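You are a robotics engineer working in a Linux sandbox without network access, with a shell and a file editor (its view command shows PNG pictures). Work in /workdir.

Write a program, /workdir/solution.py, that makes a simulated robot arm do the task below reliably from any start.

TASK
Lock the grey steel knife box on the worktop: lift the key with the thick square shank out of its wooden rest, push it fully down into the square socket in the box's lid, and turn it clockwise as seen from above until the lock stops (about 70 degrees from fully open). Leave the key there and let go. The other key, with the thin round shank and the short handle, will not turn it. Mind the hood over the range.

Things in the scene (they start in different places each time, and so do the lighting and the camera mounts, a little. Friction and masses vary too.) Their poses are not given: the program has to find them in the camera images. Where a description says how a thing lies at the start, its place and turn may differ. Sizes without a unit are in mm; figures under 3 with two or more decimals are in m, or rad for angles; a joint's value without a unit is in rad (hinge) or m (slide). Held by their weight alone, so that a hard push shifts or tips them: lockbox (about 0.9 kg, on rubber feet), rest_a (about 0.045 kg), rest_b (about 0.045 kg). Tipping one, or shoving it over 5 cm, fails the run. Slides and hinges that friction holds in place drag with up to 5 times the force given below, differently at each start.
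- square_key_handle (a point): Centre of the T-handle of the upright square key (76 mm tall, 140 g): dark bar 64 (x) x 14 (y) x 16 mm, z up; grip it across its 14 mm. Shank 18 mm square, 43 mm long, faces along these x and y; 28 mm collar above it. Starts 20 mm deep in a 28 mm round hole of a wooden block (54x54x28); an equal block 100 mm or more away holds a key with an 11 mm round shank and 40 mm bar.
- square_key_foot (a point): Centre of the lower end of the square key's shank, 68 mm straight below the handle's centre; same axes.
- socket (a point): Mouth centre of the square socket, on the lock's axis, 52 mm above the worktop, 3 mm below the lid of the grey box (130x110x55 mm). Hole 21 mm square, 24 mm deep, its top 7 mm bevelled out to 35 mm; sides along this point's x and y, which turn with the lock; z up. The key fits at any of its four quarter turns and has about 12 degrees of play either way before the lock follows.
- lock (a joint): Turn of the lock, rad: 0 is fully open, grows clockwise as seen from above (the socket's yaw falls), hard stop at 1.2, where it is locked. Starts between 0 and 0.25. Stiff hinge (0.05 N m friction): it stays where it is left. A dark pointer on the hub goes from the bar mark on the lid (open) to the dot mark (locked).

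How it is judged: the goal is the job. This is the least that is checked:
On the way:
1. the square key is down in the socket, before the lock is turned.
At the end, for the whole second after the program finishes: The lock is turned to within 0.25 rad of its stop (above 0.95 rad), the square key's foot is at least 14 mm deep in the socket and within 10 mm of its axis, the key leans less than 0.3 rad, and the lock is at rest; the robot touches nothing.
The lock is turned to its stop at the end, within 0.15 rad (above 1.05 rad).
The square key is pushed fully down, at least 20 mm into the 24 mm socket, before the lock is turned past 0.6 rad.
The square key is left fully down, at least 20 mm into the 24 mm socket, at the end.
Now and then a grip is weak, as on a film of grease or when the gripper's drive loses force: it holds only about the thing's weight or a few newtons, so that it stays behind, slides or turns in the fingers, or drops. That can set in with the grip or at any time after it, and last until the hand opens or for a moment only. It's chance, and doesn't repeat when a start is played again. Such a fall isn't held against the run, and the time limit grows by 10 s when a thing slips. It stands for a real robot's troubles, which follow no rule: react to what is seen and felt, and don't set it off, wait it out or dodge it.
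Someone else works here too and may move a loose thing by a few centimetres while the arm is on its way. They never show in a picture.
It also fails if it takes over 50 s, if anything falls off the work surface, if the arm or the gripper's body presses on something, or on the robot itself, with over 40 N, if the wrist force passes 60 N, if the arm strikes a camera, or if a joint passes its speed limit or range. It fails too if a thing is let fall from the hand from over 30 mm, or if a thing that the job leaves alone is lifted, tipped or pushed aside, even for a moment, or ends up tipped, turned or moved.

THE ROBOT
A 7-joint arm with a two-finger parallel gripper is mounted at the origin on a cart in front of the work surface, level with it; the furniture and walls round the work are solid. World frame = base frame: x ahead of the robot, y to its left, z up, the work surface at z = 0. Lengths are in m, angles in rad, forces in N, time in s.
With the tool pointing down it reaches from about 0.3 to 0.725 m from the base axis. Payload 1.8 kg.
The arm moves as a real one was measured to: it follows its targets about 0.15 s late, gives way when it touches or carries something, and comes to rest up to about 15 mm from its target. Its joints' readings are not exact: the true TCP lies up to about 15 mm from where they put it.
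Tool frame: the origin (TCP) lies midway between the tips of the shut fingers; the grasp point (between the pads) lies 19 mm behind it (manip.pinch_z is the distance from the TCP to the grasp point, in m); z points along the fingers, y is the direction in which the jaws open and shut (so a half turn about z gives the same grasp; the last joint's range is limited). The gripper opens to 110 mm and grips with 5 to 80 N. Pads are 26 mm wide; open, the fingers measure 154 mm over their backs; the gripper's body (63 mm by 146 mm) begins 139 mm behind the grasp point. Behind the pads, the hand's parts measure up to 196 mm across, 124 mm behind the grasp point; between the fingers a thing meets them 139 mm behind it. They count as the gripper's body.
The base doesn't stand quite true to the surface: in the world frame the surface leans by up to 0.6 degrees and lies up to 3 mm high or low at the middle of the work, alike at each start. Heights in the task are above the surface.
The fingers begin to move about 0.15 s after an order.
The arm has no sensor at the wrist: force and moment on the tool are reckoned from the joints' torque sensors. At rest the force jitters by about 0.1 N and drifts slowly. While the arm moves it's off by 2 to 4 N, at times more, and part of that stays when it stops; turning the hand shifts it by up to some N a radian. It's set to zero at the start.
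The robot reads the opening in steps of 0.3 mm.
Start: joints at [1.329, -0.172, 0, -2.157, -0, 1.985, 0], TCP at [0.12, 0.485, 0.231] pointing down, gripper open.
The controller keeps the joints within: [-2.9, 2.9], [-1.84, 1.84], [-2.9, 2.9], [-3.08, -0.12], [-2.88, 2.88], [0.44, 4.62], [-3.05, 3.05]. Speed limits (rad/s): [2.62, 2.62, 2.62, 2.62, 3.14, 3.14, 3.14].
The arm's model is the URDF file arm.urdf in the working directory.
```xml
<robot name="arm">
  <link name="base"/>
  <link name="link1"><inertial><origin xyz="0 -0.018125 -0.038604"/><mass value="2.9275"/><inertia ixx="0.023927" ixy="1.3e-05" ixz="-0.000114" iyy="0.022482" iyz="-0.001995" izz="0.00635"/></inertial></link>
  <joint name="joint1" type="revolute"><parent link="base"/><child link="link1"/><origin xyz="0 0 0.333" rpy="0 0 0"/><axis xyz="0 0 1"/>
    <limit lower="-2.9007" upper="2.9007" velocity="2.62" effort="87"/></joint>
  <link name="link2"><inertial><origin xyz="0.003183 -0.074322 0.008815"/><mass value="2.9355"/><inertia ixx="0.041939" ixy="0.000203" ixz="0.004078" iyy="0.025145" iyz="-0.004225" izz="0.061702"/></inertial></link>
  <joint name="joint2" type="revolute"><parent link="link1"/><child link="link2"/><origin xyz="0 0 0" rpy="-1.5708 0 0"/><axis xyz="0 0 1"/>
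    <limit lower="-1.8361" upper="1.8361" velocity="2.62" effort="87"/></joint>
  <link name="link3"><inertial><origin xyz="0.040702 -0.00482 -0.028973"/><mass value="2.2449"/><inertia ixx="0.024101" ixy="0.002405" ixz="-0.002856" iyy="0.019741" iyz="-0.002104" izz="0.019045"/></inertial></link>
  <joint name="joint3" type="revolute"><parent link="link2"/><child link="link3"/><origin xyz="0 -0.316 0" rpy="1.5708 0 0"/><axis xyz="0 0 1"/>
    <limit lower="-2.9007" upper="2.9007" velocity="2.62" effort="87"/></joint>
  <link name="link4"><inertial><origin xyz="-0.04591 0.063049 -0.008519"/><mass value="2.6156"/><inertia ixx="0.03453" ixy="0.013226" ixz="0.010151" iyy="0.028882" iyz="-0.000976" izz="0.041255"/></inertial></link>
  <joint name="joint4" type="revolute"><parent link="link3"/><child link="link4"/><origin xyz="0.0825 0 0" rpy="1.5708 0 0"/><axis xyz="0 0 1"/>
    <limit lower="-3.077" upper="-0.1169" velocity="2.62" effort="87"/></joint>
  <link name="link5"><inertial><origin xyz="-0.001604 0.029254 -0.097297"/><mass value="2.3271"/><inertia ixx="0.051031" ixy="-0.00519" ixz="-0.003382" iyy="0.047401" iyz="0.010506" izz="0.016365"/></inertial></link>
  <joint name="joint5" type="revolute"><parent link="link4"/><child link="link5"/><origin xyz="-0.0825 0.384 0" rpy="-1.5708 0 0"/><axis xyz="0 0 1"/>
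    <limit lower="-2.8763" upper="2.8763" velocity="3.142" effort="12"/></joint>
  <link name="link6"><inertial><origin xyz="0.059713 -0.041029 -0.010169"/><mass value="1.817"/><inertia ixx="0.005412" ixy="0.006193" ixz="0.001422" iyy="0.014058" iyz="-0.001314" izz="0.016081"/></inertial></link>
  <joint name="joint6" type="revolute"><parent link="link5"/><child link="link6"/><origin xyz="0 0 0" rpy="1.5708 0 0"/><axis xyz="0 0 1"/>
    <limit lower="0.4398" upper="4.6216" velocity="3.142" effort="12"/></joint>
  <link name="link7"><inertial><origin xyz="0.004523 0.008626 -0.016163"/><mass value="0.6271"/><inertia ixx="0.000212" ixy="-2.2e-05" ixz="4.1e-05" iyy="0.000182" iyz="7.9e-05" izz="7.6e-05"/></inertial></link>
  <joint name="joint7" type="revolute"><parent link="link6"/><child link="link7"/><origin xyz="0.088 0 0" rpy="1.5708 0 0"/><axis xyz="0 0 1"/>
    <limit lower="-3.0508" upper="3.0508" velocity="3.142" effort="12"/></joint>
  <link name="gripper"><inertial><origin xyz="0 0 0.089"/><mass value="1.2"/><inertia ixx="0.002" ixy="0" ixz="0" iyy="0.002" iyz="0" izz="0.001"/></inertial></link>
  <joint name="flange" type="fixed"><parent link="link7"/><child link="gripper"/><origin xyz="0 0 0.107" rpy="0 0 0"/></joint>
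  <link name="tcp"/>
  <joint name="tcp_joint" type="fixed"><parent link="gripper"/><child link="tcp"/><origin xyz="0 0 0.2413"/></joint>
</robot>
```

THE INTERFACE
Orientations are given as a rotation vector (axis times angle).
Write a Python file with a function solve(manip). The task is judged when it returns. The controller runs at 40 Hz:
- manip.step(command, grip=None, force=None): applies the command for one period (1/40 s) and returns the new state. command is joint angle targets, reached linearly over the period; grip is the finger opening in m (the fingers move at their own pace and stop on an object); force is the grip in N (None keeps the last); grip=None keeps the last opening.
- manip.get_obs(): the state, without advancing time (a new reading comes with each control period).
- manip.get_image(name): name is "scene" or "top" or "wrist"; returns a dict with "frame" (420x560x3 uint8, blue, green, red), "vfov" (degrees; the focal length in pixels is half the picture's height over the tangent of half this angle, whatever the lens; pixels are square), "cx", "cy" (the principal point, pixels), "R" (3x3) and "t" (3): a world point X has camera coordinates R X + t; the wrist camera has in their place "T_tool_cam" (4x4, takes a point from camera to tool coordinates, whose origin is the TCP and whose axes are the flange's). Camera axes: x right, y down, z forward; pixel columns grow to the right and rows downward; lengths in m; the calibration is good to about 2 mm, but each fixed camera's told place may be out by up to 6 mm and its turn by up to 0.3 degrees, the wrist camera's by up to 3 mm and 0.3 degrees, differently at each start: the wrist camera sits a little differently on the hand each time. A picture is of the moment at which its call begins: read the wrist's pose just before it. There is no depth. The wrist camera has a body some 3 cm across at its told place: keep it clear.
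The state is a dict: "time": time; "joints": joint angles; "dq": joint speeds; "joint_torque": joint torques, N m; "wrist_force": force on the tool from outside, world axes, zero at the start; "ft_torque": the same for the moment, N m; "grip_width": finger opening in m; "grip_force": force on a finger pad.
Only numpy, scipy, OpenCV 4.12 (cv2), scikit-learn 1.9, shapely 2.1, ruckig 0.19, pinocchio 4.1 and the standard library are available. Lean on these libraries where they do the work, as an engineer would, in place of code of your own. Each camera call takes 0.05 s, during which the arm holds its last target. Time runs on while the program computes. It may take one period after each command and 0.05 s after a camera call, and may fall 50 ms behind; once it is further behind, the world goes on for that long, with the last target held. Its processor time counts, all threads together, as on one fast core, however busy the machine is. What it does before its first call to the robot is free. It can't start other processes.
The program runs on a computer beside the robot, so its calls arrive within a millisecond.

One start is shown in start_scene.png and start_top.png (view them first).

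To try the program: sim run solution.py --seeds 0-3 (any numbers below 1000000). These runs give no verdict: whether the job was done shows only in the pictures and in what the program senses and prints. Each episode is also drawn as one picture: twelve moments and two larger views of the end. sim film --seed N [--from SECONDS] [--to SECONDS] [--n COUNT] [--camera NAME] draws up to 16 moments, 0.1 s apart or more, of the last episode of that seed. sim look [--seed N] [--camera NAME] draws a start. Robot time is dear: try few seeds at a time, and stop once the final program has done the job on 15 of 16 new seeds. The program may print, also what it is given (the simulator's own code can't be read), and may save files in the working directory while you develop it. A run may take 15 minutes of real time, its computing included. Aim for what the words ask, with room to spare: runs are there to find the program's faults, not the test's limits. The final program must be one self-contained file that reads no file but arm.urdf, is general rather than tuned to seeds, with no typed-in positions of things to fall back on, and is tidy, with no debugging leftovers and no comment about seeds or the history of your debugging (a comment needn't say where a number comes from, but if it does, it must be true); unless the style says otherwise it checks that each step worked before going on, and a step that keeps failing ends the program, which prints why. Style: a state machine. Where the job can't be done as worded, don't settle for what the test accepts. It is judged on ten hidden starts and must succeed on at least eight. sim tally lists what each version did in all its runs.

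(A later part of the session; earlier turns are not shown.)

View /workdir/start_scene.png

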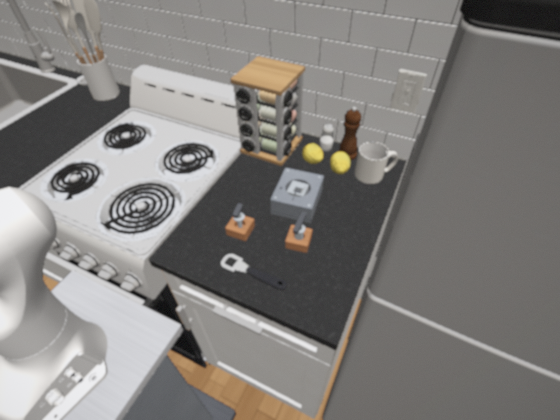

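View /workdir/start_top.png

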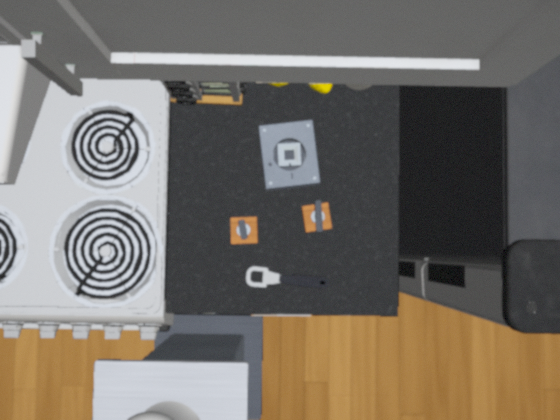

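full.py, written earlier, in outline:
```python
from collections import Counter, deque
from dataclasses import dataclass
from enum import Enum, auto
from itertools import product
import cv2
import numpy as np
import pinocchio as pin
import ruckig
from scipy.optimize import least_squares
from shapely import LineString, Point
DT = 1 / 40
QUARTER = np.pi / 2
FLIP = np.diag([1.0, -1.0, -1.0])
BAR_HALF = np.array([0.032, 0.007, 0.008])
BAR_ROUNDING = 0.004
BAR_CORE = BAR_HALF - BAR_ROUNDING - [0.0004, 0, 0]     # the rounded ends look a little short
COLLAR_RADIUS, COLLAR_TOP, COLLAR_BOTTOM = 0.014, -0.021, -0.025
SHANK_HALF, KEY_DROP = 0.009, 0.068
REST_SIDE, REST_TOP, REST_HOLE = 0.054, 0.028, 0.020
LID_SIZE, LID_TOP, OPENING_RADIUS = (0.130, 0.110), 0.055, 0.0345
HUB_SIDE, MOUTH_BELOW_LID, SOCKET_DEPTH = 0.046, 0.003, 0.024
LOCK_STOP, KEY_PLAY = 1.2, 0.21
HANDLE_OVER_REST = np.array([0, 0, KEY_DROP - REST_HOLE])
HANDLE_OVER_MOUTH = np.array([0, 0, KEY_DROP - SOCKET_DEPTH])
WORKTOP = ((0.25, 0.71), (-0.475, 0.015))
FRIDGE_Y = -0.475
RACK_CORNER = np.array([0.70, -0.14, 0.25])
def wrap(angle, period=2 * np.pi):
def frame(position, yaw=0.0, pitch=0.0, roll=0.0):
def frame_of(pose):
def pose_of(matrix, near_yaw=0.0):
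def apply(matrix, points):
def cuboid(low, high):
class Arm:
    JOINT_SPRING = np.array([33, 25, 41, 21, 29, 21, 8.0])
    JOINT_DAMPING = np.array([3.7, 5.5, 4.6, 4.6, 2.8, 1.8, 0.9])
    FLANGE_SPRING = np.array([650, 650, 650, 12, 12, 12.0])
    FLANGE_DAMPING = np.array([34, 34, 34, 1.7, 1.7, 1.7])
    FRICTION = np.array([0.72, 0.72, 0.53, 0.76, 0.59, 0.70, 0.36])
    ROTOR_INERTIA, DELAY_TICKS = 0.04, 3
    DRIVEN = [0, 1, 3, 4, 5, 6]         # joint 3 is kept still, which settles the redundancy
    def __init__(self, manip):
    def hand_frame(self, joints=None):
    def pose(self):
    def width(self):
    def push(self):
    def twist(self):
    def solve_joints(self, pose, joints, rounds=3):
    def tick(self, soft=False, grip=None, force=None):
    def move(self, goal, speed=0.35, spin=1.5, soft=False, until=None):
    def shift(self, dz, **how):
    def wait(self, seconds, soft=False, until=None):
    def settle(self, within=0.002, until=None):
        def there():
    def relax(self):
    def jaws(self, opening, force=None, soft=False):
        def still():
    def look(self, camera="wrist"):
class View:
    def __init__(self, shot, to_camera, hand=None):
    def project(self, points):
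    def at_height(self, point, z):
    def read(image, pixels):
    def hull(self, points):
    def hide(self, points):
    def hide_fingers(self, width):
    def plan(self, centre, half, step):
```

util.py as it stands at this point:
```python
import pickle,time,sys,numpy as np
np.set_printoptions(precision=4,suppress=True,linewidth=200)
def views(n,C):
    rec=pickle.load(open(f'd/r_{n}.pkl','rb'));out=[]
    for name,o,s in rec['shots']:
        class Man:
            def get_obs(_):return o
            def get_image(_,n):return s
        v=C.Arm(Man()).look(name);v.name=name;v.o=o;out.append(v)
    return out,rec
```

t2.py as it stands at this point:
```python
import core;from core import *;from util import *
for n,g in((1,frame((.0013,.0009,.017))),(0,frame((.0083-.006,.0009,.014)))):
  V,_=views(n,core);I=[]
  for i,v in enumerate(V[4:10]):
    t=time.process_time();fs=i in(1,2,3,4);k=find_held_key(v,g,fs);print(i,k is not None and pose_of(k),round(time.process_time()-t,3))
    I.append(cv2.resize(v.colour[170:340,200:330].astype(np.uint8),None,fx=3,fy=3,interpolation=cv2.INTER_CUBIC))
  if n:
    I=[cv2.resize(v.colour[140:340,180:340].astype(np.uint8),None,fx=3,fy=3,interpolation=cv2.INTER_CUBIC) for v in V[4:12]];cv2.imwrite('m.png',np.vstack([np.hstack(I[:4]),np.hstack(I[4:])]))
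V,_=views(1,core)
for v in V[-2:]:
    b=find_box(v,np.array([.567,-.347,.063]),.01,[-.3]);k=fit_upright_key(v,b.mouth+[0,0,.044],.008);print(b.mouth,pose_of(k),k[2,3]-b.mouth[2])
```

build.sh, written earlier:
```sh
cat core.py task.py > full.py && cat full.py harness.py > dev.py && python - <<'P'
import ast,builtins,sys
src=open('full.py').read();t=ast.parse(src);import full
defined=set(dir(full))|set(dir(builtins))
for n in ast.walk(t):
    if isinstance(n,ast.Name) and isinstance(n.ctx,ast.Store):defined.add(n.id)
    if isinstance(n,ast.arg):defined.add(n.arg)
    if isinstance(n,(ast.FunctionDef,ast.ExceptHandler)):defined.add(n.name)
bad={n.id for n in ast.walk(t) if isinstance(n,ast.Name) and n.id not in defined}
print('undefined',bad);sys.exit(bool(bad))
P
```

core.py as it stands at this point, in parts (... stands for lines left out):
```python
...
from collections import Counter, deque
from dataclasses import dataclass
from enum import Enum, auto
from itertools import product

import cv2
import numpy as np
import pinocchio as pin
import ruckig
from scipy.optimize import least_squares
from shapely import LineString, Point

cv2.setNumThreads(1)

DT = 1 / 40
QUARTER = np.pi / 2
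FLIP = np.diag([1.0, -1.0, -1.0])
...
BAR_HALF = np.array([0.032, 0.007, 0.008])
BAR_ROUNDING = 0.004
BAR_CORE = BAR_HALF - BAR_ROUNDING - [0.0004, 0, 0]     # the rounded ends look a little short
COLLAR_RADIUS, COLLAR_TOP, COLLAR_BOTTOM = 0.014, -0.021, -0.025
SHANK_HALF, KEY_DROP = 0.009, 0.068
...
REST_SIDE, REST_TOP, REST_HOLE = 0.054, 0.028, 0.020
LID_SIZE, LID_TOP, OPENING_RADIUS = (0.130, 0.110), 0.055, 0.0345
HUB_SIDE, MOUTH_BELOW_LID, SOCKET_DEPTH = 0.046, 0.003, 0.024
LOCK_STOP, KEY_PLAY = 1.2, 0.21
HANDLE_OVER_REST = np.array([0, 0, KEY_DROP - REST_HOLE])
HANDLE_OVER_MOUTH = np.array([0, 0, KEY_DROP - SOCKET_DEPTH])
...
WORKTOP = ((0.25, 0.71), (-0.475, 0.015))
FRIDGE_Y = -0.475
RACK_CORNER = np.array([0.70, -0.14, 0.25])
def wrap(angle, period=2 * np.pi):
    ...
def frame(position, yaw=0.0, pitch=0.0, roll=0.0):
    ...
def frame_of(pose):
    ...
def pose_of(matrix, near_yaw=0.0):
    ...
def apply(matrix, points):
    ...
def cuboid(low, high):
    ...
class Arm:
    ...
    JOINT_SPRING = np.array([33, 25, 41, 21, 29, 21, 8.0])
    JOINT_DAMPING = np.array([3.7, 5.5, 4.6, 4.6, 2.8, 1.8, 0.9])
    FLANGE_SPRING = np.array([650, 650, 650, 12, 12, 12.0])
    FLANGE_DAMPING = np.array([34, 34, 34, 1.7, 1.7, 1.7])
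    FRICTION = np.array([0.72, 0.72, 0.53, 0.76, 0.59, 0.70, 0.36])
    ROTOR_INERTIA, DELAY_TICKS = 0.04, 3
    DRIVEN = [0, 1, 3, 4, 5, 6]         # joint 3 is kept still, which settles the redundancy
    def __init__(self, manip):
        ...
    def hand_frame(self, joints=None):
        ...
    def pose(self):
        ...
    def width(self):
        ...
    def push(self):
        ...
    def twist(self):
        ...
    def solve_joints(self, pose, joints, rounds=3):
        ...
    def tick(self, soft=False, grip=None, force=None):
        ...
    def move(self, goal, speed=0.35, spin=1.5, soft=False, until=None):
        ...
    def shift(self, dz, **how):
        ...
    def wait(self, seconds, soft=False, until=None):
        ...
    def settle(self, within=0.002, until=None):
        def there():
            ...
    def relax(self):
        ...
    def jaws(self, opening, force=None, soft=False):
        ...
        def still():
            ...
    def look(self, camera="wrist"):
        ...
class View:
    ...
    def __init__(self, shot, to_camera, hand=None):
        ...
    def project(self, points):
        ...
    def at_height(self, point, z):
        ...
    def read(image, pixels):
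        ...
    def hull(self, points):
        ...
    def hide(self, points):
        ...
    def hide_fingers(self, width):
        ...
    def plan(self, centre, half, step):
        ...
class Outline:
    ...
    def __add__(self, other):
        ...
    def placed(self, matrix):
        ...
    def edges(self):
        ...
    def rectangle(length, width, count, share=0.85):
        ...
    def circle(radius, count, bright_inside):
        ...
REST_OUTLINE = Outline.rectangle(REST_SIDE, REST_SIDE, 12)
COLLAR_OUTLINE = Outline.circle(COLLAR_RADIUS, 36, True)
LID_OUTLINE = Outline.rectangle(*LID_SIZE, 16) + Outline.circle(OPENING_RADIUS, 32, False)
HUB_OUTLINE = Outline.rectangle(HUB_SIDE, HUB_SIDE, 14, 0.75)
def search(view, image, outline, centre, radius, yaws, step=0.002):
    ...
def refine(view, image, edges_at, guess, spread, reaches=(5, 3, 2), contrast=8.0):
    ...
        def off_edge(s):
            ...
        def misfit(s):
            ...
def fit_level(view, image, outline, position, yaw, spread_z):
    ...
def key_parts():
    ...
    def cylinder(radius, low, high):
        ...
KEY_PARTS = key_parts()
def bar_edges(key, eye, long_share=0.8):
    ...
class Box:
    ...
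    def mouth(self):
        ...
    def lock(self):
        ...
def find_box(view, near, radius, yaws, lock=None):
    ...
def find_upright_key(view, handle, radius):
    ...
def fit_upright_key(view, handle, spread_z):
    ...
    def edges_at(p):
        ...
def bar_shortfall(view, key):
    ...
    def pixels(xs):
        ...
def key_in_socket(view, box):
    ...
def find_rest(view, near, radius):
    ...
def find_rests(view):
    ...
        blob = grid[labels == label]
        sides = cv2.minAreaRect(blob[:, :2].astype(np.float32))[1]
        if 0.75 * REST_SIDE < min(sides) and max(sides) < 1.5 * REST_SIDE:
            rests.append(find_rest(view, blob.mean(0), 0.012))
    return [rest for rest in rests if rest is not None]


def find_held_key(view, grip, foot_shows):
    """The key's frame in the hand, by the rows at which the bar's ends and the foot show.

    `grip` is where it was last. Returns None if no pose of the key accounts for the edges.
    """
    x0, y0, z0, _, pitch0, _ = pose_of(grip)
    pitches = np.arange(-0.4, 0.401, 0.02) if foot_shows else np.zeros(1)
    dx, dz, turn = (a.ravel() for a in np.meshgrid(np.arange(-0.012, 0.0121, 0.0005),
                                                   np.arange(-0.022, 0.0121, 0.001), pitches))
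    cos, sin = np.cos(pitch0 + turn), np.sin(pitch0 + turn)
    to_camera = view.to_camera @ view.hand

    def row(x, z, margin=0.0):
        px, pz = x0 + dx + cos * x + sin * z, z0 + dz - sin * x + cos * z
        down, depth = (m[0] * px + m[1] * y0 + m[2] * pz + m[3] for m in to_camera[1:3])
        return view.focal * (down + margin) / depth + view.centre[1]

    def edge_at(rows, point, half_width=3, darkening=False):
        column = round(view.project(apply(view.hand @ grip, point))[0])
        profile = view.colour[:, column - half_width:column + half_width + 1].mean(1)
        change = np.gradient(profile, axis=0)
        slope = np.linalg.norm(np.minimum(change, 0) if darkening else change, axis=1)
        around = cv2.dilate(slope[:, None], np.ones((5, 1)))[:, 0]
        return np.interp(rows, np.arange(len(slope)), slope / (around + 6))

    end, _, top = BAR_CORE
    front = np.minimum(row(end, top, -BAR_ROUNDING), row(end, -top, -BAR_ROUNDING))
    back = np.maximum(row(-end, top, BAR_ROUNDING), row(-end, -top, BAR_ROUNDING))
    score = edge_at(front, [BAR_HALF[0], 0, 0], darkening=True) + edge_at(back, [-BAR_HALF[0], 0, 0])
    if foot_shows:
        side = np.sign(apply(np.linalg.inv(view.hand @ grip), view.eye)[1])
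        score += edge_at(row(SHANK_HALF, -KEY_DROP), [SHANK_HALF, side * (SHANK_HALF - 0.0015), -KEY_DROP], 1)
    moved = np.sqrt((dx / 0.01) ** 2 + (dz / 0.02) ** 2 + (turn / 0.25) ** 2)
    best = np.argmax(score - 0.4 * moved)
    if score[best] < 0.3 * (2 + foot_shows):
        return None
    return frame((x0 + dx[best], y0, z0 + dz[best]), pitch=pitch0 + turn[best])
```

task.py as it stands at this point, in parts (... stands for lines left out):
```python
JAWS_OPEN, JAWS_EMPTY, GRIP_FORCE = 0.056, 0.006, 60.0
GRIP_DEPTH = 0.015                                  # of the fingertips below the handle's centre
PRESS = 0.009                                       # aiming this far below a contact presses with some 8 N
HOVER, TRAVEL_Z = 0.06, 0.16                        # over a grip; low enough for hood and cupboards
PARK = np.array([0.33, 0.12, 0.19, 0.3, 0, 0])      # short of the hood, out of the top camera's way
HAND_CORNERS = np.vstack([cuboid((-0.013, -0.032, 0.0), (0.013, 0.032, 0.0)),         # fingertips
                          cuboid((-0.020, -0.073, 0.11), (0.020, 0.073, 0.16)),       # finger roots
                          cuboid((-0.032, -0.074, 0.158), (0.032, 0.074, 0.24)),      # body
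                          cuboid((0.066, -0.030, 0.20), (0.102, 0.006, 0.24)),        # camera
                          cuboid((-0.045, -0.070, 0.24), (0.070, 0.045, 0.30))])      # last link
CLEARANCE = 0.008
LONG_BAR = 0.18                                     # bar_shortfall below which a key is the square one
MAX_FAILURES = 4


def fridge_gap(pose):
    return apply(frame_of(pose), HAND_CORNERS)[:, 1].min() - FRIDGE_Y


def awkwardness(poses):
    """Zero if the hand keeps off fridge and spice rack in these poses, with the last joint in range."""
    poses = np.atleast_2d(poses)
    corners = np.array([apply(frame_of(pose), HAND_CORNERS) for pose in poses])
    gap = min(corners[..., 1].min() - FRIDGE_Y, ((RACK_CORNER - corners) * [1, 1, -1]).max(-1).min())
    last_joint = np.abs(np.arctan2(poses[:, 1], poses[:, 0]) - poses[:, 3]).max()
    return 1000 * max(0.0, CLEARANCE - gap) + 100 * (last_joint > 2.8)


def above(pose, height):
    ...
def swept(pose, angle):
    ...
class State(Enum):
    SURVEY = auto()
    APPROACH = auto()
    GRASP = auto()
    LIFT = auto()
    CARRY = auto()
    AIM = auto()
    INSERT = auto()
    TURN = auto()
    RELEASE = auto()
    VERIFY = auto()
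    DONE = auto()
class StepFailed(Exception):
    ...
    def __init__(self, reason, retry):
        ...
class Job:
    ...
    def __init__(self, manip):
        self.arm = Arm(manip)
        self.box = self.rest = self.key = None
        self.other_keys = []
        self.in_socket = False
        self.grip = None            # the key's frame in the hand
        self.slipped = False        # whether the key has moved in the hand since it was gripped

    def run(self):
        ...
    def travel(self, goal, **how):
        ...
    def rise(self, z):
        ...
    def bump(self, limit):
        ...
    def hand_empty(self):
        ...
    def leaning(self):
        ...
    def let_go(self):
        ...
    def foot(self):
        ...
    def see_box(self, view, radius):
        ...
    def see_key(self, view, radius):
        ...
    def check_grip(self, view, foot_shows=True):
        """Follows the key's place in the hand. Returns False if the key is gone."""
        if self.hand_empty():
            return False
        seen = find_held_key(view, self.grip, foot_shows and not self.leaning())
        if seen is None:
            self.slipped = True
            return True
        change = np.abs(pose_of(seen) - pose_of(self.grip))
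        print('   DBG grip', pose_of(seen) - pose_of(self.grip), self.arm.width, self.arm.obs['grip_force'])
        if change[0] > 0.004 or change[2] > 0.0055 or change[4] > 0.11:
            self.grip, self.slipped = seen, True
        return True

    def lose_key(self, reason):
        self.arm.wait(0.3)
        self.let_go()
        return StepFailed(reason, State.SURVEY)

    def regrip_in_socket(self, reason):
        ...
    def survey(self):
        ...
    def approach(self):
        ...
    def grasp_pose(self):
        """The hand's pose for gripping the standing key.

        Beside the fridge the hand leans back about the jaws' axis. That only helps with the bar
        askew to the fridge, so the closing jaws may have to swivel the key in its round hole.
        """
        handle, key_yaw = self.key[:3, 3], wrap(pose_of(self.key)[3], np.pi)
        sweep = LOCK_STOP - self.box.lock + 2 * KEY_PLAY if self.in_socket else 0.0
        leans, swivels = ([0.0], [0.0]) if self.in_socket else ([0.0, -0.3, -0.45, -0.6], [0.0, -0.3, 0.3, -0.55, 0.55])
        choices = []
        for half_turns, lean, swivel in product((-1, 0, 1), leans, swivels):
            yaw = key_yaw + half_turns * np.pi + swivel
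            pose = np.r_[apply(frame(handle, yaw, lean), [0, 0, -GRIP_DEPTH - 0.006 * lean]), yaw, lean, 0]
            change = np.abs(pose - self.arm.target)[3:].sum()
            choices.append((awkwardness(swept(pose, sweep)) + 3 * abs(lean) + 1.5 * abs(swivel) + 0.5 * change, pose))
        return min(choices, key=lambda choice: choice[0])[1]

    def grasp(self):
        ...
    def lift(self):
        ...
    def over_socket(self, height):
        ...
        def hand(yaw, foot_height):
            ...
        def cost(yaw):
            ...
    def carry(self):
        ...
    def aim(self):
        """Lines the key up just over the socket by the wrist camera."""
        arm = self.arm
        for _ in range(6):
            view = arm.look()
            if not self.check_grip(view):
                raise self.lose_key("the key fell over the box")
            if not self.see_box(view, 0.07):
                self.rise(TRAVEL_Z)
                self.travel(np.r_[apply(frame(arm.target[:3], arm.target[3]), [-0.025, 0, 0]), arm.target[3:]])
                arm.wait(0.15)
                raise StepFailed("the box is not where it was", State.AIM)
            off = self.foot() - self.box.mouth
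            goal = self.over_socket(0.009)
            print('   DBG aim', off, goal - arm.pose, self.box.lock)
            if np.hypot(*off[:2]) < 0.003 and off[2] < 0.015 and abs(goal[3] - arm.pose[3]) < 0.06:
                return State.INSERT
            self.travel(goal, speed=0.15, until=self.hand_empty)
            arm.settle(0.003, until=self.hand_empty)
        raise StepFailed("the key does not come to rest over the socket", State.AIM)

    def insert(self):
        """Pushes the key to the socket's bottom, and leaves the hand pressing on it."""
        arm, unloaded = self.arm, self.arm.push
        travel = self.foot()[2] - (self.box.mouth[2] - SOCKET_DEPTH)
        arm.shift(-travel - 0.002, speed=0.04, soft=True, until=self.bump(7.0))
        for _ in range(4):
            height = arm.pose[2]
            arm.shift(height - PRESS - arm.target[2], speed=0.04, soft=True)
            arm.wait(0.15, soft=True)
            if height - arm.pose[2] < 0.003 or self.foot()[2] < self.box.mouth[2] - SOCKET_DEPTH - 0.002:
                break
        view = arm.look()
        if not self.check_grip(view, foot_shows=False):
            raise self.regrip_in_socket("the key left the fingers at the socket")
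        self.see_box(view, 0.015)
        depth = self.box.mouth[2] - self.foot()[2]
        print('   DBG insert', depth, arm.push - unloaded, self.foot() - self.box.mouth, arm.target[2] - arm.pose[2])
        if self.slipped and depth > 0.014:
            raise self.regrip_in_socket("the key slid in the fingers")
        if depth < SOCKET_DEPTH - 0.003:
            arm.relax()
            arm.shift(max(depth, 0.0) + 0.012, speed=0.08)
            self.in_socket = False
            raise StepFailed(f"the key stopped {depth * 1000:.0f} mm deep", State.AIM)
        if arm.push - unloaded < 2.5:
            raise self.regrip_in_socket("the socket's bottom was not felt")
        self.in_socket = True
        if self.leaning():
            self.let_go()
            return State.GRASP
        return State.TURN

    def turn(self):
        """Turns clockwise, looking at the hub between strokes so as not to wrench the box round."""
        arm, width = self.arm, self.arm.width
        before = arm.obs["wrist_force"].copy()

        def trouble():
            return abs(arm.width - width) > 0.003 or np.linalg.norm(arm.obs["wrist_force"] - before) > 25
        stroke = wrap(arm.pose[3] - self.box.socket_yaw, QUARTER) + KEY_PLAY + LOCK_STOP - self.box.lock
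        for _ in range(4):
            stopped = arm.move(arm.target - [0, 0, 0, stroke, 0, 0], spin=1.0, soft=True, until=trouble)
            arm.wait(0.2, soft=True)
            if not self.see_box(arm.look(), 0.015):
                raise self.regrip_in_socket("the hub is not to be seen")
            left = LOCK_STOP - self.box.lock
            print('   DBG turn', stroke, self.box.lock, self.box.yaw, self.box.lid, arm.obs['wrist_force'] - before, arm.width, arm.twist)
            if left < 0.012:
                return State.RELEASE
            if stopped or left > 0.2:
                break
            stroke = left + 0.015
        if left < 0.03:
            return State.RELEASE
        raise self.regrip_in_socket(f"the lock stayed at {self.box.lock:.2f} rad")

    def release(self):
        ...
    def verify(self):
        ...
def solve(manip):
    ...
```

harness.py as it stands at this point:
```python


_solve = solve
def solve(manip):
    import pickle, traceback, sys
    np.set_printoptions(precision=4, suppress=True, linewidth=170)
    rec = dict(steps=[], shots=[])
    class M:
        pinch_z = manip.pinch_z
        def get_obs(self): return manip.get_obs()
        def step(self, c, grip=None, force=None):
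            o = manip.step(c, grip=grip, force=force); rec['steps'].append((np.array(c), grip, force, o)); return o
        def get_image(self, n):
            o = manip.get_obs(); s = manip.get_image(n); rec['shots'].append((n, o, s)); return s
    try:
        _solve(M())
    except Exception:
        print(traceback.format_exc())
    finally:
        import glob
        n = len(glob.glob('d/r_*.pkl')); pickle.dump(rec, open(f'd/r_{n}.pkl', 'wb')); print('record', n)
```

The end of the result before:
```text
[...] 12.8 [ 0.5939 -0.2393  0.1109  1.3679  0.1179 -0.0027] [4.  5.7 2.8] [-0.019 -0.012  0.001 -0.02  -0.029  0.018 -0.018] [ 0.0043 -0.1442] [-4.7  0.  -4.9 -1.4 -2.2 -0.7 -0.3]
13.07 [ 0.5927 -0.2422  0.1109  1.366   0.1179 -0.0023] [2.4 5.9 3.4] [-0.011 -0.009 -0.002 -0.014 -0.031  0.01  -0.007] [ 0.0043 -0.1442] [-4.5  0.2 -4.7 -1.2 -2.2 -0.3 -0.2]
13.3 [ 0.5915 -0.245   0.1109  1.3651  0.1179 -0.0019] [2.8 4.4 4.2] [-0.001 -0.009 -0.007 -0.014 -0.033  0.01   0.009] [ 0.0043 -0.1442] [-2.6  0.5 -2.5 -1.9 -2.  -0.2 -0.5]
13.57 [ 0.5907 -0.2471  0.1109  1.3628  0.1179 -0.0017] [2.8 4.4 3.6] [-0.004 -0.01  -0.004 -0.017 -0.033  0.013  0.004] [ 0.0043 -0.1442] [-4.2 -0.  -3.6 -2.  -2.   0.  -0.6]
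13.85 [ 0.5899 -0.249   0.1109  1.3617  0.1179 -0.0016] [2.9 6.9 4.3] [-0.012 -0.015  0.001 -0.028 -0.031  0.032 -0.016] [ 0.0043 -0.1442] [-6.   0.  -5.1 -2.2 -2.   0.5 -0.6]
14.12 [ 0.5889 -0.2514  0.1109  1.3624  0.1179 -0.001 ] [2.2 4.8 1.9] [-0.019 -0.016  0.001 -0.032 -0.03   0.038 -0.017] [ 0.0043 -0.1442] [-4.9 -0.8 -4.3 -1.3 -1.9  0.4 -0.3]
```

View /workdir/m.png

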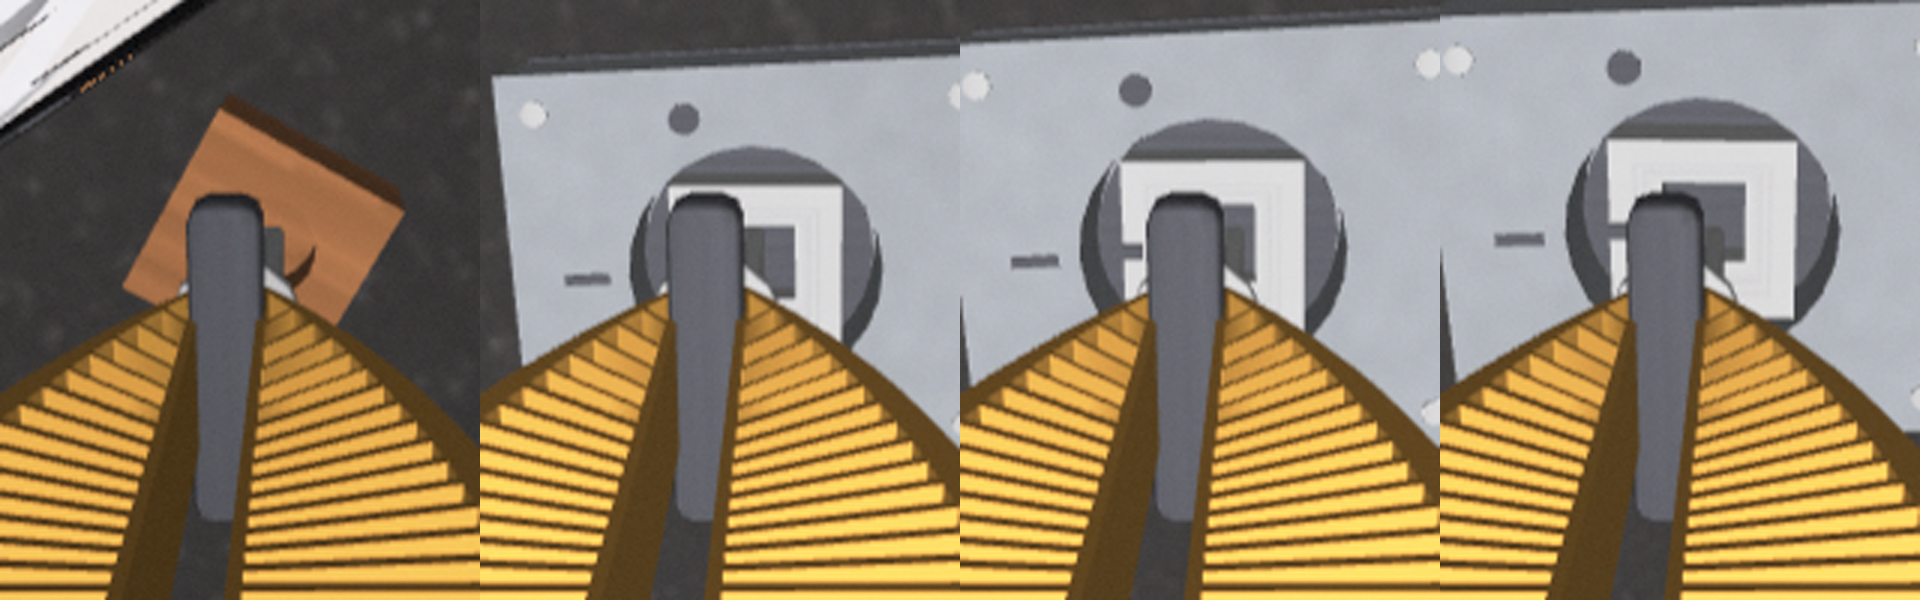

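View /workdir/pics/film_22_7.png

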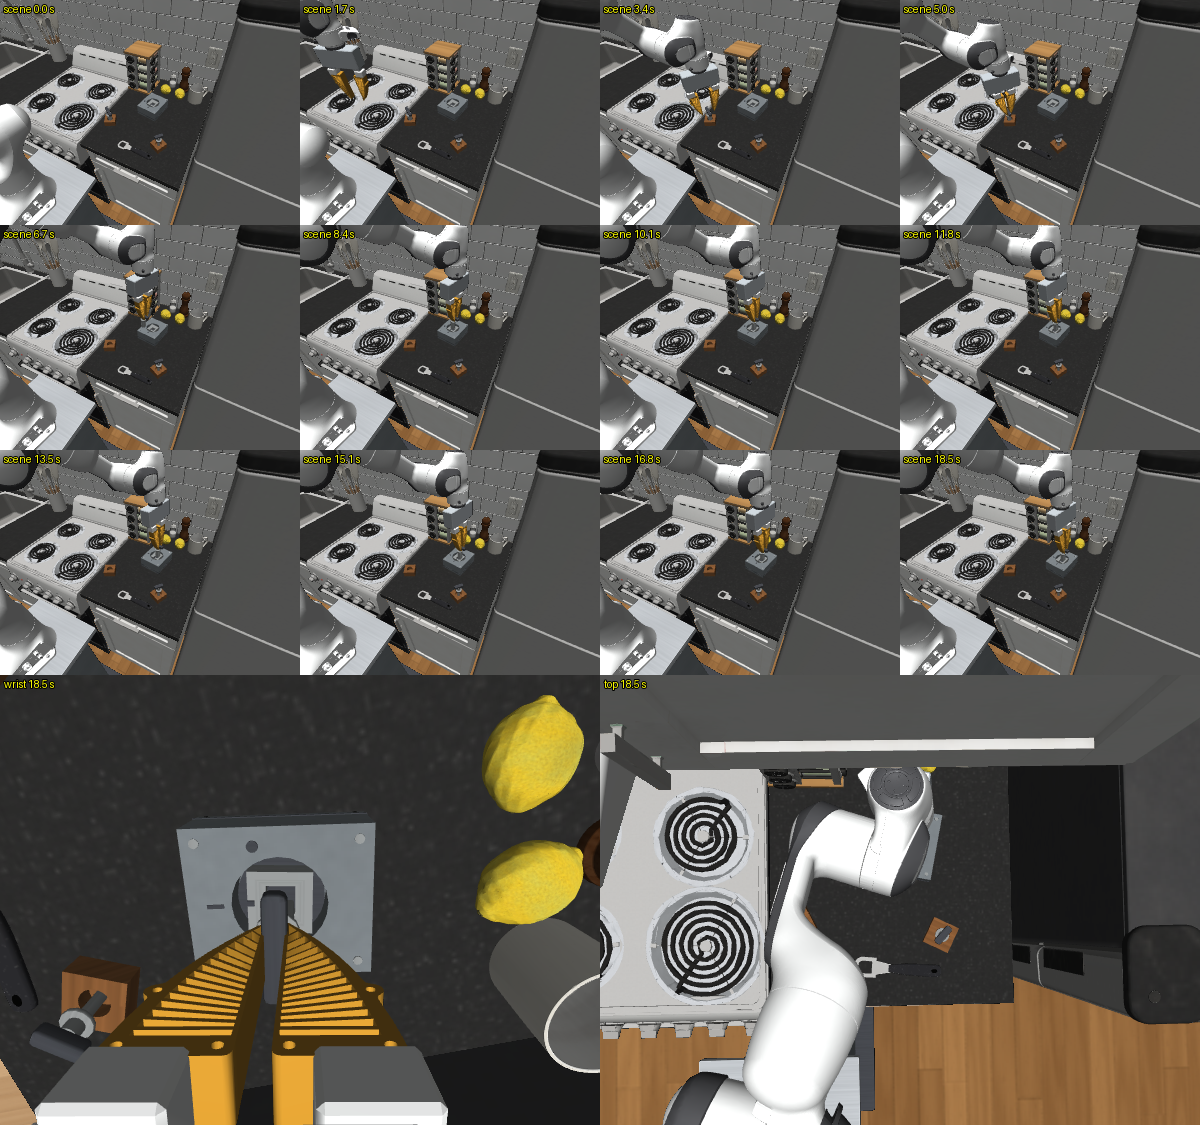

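```bash
cd /workdir; python - <<'E'
s=open('core.py').read()
s=s.replace('''    `grip` is where it was last. Returns None if no pose of the key accounts for the edges.''','''    `grip` is where it was last, and is returned as it is if the bar's ends have not moved.
    Returns None if no pose of the key accounts for the edges.''')
s=s.replace("slope / (around + 6)","slope / (around + 4)")
s=s.replace('''    if foot_shows:
        side''','''    unmoved = (np.abs(dx) < 0.0031) & (np.abs(dz) < 0.0041) & (np.abs(turn) < 0.001)
    if score[unmoved].max() > max(score.max() - 0.45, 0.9):
        return grip
    if foot_shows:
        side''')
open('core.py','w').write(s)
s=open('task.py').read()
a=s.index("        if seen is None:\n            self.slipped");b=s.index("    def lose_key")
s=s[:a]+'''        if seen is not self.grip:
            print('   DBG grip moved', seen is not None and pose_of(seen) - pose_of(self.grip), self.arm.width, self.arm.obs['grip_force'])
            self.grip, self.slipped = self.grip if seen is None else seen, True
        return True

'''+s[b:]
s=s.replace('''        for _ in range(6):
            view = arm.look()
            if not self.check_grip''','''        for _ in range(4):
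            view = arm.look()
            if not self.check_grip''')
s=s.replace('''            goal = self.over_socket(0.009)
''','''            height = 0.022 if self.slipped else 0.012
            goal = self.over_socket(height)
''').replace("off[2] < 0.015 and","off[2] < height + 0.006 and")
s=s.replace('''            self.travel(goal, speed=0.15, until=self.hand_empty)
''','''            self.rise(goal[2] - 0.004)
            self.travel(goal, speed=0.15, until=self.hand_empty)
''')
s=s.replace('''        raise StepFailed("the key does not come''','''        self.slipped = True
        arm.shift(0.015)
        raise StepFailed("the key does not come''')
open('task.py','w').write(s)
E
cat > t2.py <<'E'
import full;from full import *;from util import *
for n,g,ids in((19,None,range(3,12)),(1,frame((.0013,.0009,.017)),range(4,10)),(0,frame((.0023,.0009,.014)),range(5,8))):
  V,_=views(n,full)
  if g is None:
      r=find_rest(V[2],np.array([.425,-.05,.035]),.03);k=find_upright_key(V[2],r+HANDLE_OVER_REST,.008);g=frame((np.linalg.inv(V[2].hand)@k)[:3,3])
  for i in ids:
    k=find_held_key(V[i],g,True);print(n,i,k is g or (k is not None and pose_of(k)-pose_of(g)))
V,_=views(1,full);g0=frame((.0013,.0009,.017))
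for d in((0,0,.006,0),(0,0,-.008,0),(0,0,.012,0),(.005,0,0,0),(0,0,0,.15),(0,0,0,-.15)):
    g=frame(g0[:3,3]+d[:3],pitch=d[3]);print(d,[(lambda k:k is g or (k is not None and (pose_of(k)-pose_of(g0))[[0,2,4]]))(find_held_key(V[i],g,True)) for i in(5,6,7,8)])
E
bash build.sh && python t2.py && sim run dev.py --seeds 7,9-15 > o.txt; grep -E "^seed.*(ran|stopped)|peaks|failed|Giving|Locked|record|Error|insert|moved" o.txt | cut -c1-260
```

```text
undefined set()
19 3 True
19 4 True
19 5 True
19 6 True
19 7 True
19 8 True
19 9 True
19 10 True
19 11 True
1 4 True
1 5 True
1 6 True
1 7 True
1 8 True
1 9 True
0 5 [-0.012  0.    -0.001  0.    -0.16   0.   ]
0 6 [-0.012  0.    -0.001  0.    -0.16   0.   ]
0 7 [-0.0055  0.      0.004   0.      0.2     0.    ]
(0, 0, 0.006, 0) [True, array([0.0005, 0.    , 0.    ]), True, True]
(0, 0, -0.008, 0) [True, array([-0.0005, -0.005 ,  0.2   ]), array([-0.0005, -0.005 ,  0.2   ]), array([-0.0005, -0.005 ,  0.2   ])]
(0, 0, 0.012, 0) [array([0.0005, 0.    , 0.    ]), array([0.0005, 0.    , 0.    ]), array([ 0.001,  0.001, -0.04 ]), array([ 0.0015,  0.003 , -0.06  ])]
(0.005, 0, 0, 0) [array([-0.0005, -0.005 ,  0.2   ]), array([0.0005, 0.    , 0.    ]), array([ 0.001,  0.001, -0.04 ]), array([ 0.0015,  0.003 , -0.06  ])]
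(0, 0, 0, 0.15) [True, True, True, True]
(0, 0, 0, -0.15) [True, array([ 0.0025,  0.007 , -0.15  ]), array([ 0.0025,  0.006 , -0.11  ]), array([ 0.0025,  0.006 , -0.13  ])]
seed 7: ran (15.61 s, 0.26 s of it while the program computed)
  peaks (forces smoothed over 0.04 s; joint_speed as a share of its limit): {'wrist_N': 5.39, 'joint_speed': 0.79}
       DBG insert 0.02581582797925719 5.80111223206046 [-0.0012 -0.002  -0.0258] -0.005875009573395526
    Locked: the lock stands at 1.20 rad with the key fully down.
    record 22
seed 9: ran (16.37 s, 0.2 s of it while the program computed)
  peaks (forces smoothed over 0.04 s; joint_speed as a share of its limit): {'wrist_N': 9.76, 'joint_speed': 0.54}; upsets: ['lockbox was moved 22 mm at 2.5 s']
       DBG insert 0.02338616569357113 11.06152684225178 [-0.0004  0.     -0.0234] -0.008687759530287109
    Locked: the lock stands at 1.19 rad with the key fully down.
    record 21
seed 10: ran (15.17 s, 0.25 s of it while the program computed)
  peaks (forces smoothed over 0.04 s; joint_speed as a share of its limit): {'wrist_N': 13.22, 'joint_speed': 0.54}
       DBG insert 0.02413356054525813 10.259095030268501 [-0.0009 -0.0018 -0.0241] -0.008837053571581821
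    Locked: the lock stands at 1.20 rad with the key fully down.
    record 20
seed 11: ran (39.3 s, 0.2 s of it while the program computed)
  peaks (forces smoothed over 0.04 s; joint_speed as a share of its limit): {'wrist_N': 2.49, 'joint_speed': 0.54}
     11.5 s  GRASP failed: the hand does not come to rest at the handle
     20.0 s  GRASP failed: the hand does not come to rest at the handle
     28.8 s  GRASP failed: the hand does not come to rest at the handle
     38.0 s  GRASP failed: the hand does not come to rest at the handle
    Giving up: GRASP keeps failing (the hand does not come to rest at the handle).
    record 23
seed 12: ran (14.72 s, 0.25 s of it while the program computed)
  peaks (forces smoothed over 0.04 s; joint_speed as a share of its limit): {'wrist_N': 13.15, 'joint_speed': 0.54}
       DBG insert 0.02367157810480107 11.875745227890684 [ 0.0004 -0.0013 -0.0237] -0.008840724633617902
    Locked: the lock stands at 1.19 rad with the key fully down.
    record 24
seed 13: ran (15.96 s, 0.26 s of it while the program computed)
  peaks (forces smoothed over 0.04 s; joint_speed as a share of its limit): {'wrist_N': 9.69, 'joint_speed': 0.54}; upsets: ['lockbox was moved 32 mm at 2.3 s']
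       DBG insert 0.022922894755682002 10.254178045268624 [ 0.0012  0.001  -0.0229] -0.008962949172933443
    Locked: the lock stands at 1.19 rad with the key fully down.
    record 25
seed 14: ran (15.69 s, 0.22 s of it while the program computed)
  peaks (forces smoothed over 0.04 s; joint_speed as a share of its limit): {'wrist_N': 10.83, 'joint_speed': 0.61}
       DBG insert 0.022574152136143763 9.67037965069183 [-0.0009 -0.0006 -0.0226] -0.0087903201261606
    Locked: the lock stands at 1.20 rad with the key fully down.
    record 26
seed 15: ran (42.91 s, 0.21 s of it while the program computed)
  peaks (forces smoothed over 0.04 s; joint_speed as a share of its limit): {'wrist_N': 2.54, 'joint_speed': 0.54}
     12.4 s  GRASP failed: the hand does not come to rest at the handle
     22.8 s  GRASP failed: the hand does not come to rest at the handle
     32.1 s  GRASP failed: the hand does not come to rest at the handle
     41.6 s  GRASP failed: the hand does not come to rest at the handle
    Giving up: GRASP keeps failing (the hand does not come to rest at the handle).
    record 27
```

```bash
cd /workdir; grep -A12 "^seed 11: " o.txt | cut -c1-200;  grep -A12 "^seed 15: " o.txt | cut -c1-200
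```

```text
seed 11: ran (39.3 s, 0.2 s of it while the program computed)
  peaks (forces smoothed over 0.04 s; joint_speed as a share of its limit): {'wrist_N': 2.49, 'joint_speed': 0.54}
  printed:
       DBG [(0.01, array([ 0.4969, -0.3809,  0.0282]), array([ 0.4986, -0.3822,  0.0762, -0.3768,  0.    ,  0.    ])), (0.43, array([ 0.3931, -0.1094,  0.0283]), array([ 0.3932, -0.1096,  0.0763,  0.5
      0.0 s  SURVEY done
      3.8 s  APPROACH done
       DBG grasp [0.0077 0.0082 0.0527 0.2919 0.3033 0.0036] [ 0.5047 -0.3924  0.0829 -0.3701  0.      0.    ] [-0.3701 -0.3   ]
       DBG grasp [0.0017 0.0058 0.0503 0.3119 0.3012 0.0022] [ 0.5063 -0.3895  0.0818 -0.3671  0.      0.    ] [-0.0671  0.    ]
       DBG grasp [0.0034 0.0022 0.0446 0.3083 0.3063 0.001 ] [ 0.5047 -0.3924  0.0828 -0.3711  0.      0.    ] [-0.3711 -0.3   ]
       DBG grasp [0.0006 0.0042 0.053  0.3215 0.3148 0.0005] [ 0.5065 -0.3895  0.0821 -0.3696  0.      0.    ] [-0.0696  0.    ]
       DBG grasp [0.0028 0.003  0.0448 0.2999 0.3044 0.0006] [ 0.5046 -0.3923  0.083  -0.3681  0.      0.    ] [-0.3681 -0.3   ]
       DBG grasp [0.0004 0.0035 0.0534 0.3105 0.3126 0.0001] [ 0.5069 -0.3896  0.0818 -0.3743  0.      0.    ] [-0.0743  0.    ]
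       DBG grasp [0.0027 0.0032 0.0448 0.2963 0.3054 0.0004] [ 0.5047 -0.3924  0.0827 -0.3673  0.      0.    ] [-0.3673 -0.3   ]
seed 15: ran (42.91 s, 0.21 s of it while the program computed)
  peaks (forces smoothed over 0.04 s; joint_speed as a share of its limit): {'wrist_N': 2.54, 'joint_speed': 0.54}
  printed:
       DBG [(0.02, array([ 0.4937, -0.3831,  0.0282]), array([ 0.4944, -0.3832,  0.0762, -0.1174,  0.    ,  0.    ])), (0.36, array([ 0.365 , -0.0821,  0.0282]), array([ 0.365 , -0.0814,  0.0762, -0.0
      0.0 s  SURVEY done
      3.8 s  APPROACH done
       DBG grasp [0.001  0.0064 0.0508 0.0349 0.3034 0.0034] [ 0.4935 -0.3927  0.0848 -0.0843  0.      0.    ] [-0.0843 -0.3   ]
       DBG grasp [0.0028 0.0036 0.0493 0.0035 0.2999 0.001 ] [ 0.4936 -0.3907  0.0847 -0.0834  0.      0.    ] [-0.0834  0.    ]
       DBG grasp [0.0055 0.0002 0.045  0.001  0.3067 0.0011] [ 0.4936 -0.3926  0.0852 -0.0868  0.      0.    ] [-0.0868 -0.3   ]
       DBG grasp [0.0028 0.0007 0.0534 0.0023 0.3075 0.0015] [ 0.4935 -0.3909  0.0846 -0.0809  0.      0.    ] [-0.0809  0.    ]
       DBG grasp [0.0058 0.0005 0.045  0.0085 0.3067 0.0002] [ 0.4934 -0.3927  0.0853 -0.0764  0.      0.    ] [-0.0764 -0.3   ]
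       DBG grasp [0.0022 0.0018 0.0527 0.0062 0.3139 0.0054] [ 0.4939 -0.3906  0.0848 -0.0758  0.      0.    ] [-0.0758  0.    ]
       DBG grasp [0.005  0.0018 0.045  0.0058 0.305  0.0024] [ 0.4935 -0.3928  0.0854 -0.0732  0.      0.    ] [-0.0732 -0.3   ]
```

```bash
cd /workdir; python - <<'E'
s=open('core.py').read()
a=s.index("def find_held_key")
s=s[:a]+'''def find_held_key(view, grip, foot_shows, doubtful):
    """The key's frame in the hand, by the rows at which the bar's ends and the foot show.

    `grip` is where it was last. It is returned as it is if the bar's ends have not moved, nor,
    when it is `doubtful`, the foot. Returns None if no pose of the key accounts for the edges.
    """
    x0, y0, z0, _, pitch0, _ = pose_of(grip)
    pitches = 0.02 * np.arange(-20, 21) if foot_shows else np.zeros(1)
    dx, dz, turn = (a.ravel() for a in np.meshgrid(0.0005 * np.arange(-24, 25), 0.001 * np.arange(-22, 13), pitches))
    cos, sin = np.cos(pitch0 + turn), np.sin(pitch0 + turn)
    to_camera = view.to_camera @ view.hand
    all_rows = np.arange(len(view.colour))

    def row(x, z, margin=0.0):
        px, pz = x0 + dx + cos * x + sin * z, z0 + dz - sin * x + cos * z
        down, depth = (m[0] * px + m[1] * y0 + m[2] * pz + m[3] for m in to_camera[1:3])
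        return view.focal * (down + margin) / depth + view.centre[1]

    def edges_through(point, half_width=3, darkening=False):
        column = round(view.project(apply(view.hand @ grip, point))[0])
        change = np.gradient(view.colour[:, column - half_width:column + half_width + 1].mean(1), axis=0)
        slope = np.linalg.norm(np.minimum(change, 0) if darkening else change, axis=1)
        return slope / (maximum_filter1d(slope, 5) + 4)

    end, _, top = BAR_CORE
    front = np.minimum(row(end, top, -BAR_ROUNDING), row(end, -top, -BAR_ROUNDING))
    back = np.maximum(row(-end, top, BAR_ROUNDING), row(-end, -top, BAR_ROUNDING))
    ends = (np.interp(front, all_rows, edges_through([BAR_HALF[0], 0, 0], darkening=True))
            + np.interp(back, all_rows, edges_through([-BAR_HALF[0], 0, 0])))
    score = ends.copy()
    if foot_shows:      # as a plain strip beside the bar, from the collar up to an edge
        side = np.sign(apply(np.linalg.inv(view.hand @ grip), view.eye)[1])
        edges = edges_through([SHANK_HALF, side * (SHANK_HALF - 0.0015), -KEY_DROP], 1)
        clutter = np.cumsum(np.maximum(edges - 0.4, 0))
        foot, collar = row(SHANK_HALF, -KEY_DROP), row(COLLAR_RADIUS, COLLAR_BOTTOM)
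        between = np.interp(collar - 2, all_rows, clutter) - np.interp(foot + 2, all_rows, clutter)
        score += (foot < collar - 2) * np.maximum(np.interp(foot, all_rows, edges) - 2 * np.maximum(between, 0), 0)
    unmoved = (np.abs(dx) < 0.0031) & (np.abs(dz) < 0.0041) & (np.abs(turn) < 0.001)
    evidence = score if doubtful else ends
    if evidence[unmoved].max() > max(evidence.max() - 0.45, 0.9):
        return grip
    best = np.argmax(score - 0.4 * np.sqrt((dx / 0.01) ** 2 + (dz / 0.03) ** 2 + (turn / 0.2) ** 2))
    return frame((x0 + dx[best], y0, z0 + dz[best]), pitch=pitch0 + turn[best]) if score[best] > 0.9 else None
'''
s=s.replace("from scipy.optimize","from scipy.ndimage import maximum_filter1d\nfrom scipy.optimize")
open('core.py','w').write(s)
s=open('task.py').read()
s=s.replace("foot_shows and not self.leaning())","foot_shows and not self.leaning(), self.slipped)")
s=s.replace("def awkwardness(poses):","def awkwardness(poses, clearance=CLEARANCE):").replace("max(0.0, CLEARANCE - gap)","max(0.0, clearance - gap)")
s=s.replace('''            choices.append((awkwardness(swept(pose, sweep)) + 3 * abs(lean) + 1.5 * abs(swivel) + 0.5 * change, pose))''','''            if change < 0.1:        # the grip that is under way is kept while it will do at all
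                choices.append((awkwardness(swept(pose, sweep), CLEARANCE - 0.005) - 3, pose))
            else:
                choices.append((awkwardness(swept(pose, sweep)) + 3 * abs(lean) + 1.5 * abs(swivel) + 0.5 * change, pose))''')
s=s.replace('''            self.in_socket = False
            raise''','''            self.in_socket, self.slipped = False, True
            raise''')
open('task.py','w').write(s)
s=open('t2.py').read().replace("g,True)","g,True,D)").replace("for n,g,ids","D=int(sys.argv[1])\nfor n,g,ids")
open('t2.py','w').write(s)
s=open('harness.py').read()
s=s.replace('''            o = manip.step(c, grip=grip''','''            job = JOBS[0] if JOBS else None
            if grip is not None: inj['grip'] = grip
            if FAULT and job and job.box is not None:
                if 'plan' not in inj: inj['plan'] = FAULT[int(job.box.lid[0] * 1e5) % len(FAULT)]; print('inject plan', inj['plan'])
                st, delay, width, dur = inj['plan']; t = job.arm.obs['time']
                if 't' not in inj and inj.get('state') == st: inj['t'] = t + delay
                if 't' in inj and t >= inj['t'] and 'done' not in inj:
                    grip = width
                    if t > inj['t'] + dur or inj['grip'] > 0.02: inj['done'] = 1; grip = inj['grip']
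            o = manip.step(c, grip=grip''')
s=s.replace("    class M:",'''    inj = {}; JOBS = []
    for st in State:
        n = st.name.lower()
        if hasattr(Job, n):
            def w(self, f=getattr(Job, n), n=n):
                JOBS[:] = [self]; inj['state'] = n; return f(self)
            setattr(Job, n, w)
    class M:''')
s=s.replace("_solve = solve","FAULT = []\n_solve = solve")
open('harness.py','w').write(s)
E
bash build.sh && python t2.py 0 | tail -7 && python t2.py 1
```

```text
undefined set()
0 7 [-0.0095  0.      0.005   0.      0.14    0.    ]
(0, 0, 0.006, 0) [True, array([0.0005, 0.    , 0.    ]), True, True]
(0, 0, -0.008, 0) [True, array([0.0005, 0.    , 0.    ]), array([0.0005, 0.    , 0.    ]), array([0.0005, 0.    , 0.    ])]
(0, 0, 0.012, 0) [array([0.0005, 0.    , 0.    ]), array([0.0005, 0.    , 0.    ]), array([0.0005, 0.    , 0.    ]), array([0.0005, 0.    , 0.    ])]
(0.005, 0, 0, 0) [array([0.001, 0.   , 0.02 ]), array([0.0005, 0.    , 0.    ]), array([0.0005, 0.    , 0.    ]), array([0.0005, 0.    , 0.    ])]
(0, 0, 0, 0.15) [True, True, True, True]
(0, 0, 0, -0.15) [True, array([0.0005, 0.    , 0.01  ]), array([0.0005, 0.    , 0.01  ]), array([0.0005, 0.    , 0.01  ])]
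19 3 True
19 4 True
19 5 True
19 6 True
19 7 True
19 8 True
19 9 [0.002 0.    0.008 0.    0.04  0.   ]
19 10 True
19 11 [0.0015 0.     0.006  0.     0.12   0.    ]
1 4 [ 0.     0.    -0.002  0.     0.02   0.   ]
1 5 True
1 6 True
1 7 True
1 8 True
1 9 [ 0.     0.    -0.002  0.     0.06   0.   ]
0 5 [-0.012  0.    -0.001  0.    -0.16   0.   ]
0 6 [-0.012  0.    -0.001  0.    -0.16   0.   ]
0 7 [-0.0095  0.      0.005   0.      0.14    0.    ]
(0, 0, 0.006, 0) [True, True, True, True]
(0, 0, -0.008, 0) [True, True, True, True]
(0, 0, 0.012, 0) [array([0.0005, 0.    , 0.    ]), array([0.0005, 0.    , 0.    ]), array([0.0005, 0.    , 0.    ]), array([0.0005, 0.    , 0.    ])]
(0.005, 0, 0, 0) [array([0.001, 0.   , 0.02 ]), array([0.0005, 0.    , 0.    ]), array([0.0005, 0.    , 0.    ]), array([0.0005, 0.    , 0.    ])]
(0, 0, 0, 0.15) [array([ 0.0005, -0.001 ,  0.01  ]), array([0.0005, 0.    , 0.01  ]), array([0.0005, 0.    , 0.01  ]), array([0.0005, 0.    , 0.01  ])]
(0, 0, 0, -0.15) [array([ 0.0005, -0.001 ,  0.01  ]), array([0.0005, 0.    , 0.01  ]), array([0.0005, 0.    , 0.01  ]), array([0.0005, 0.    , 0.01  ])]
```

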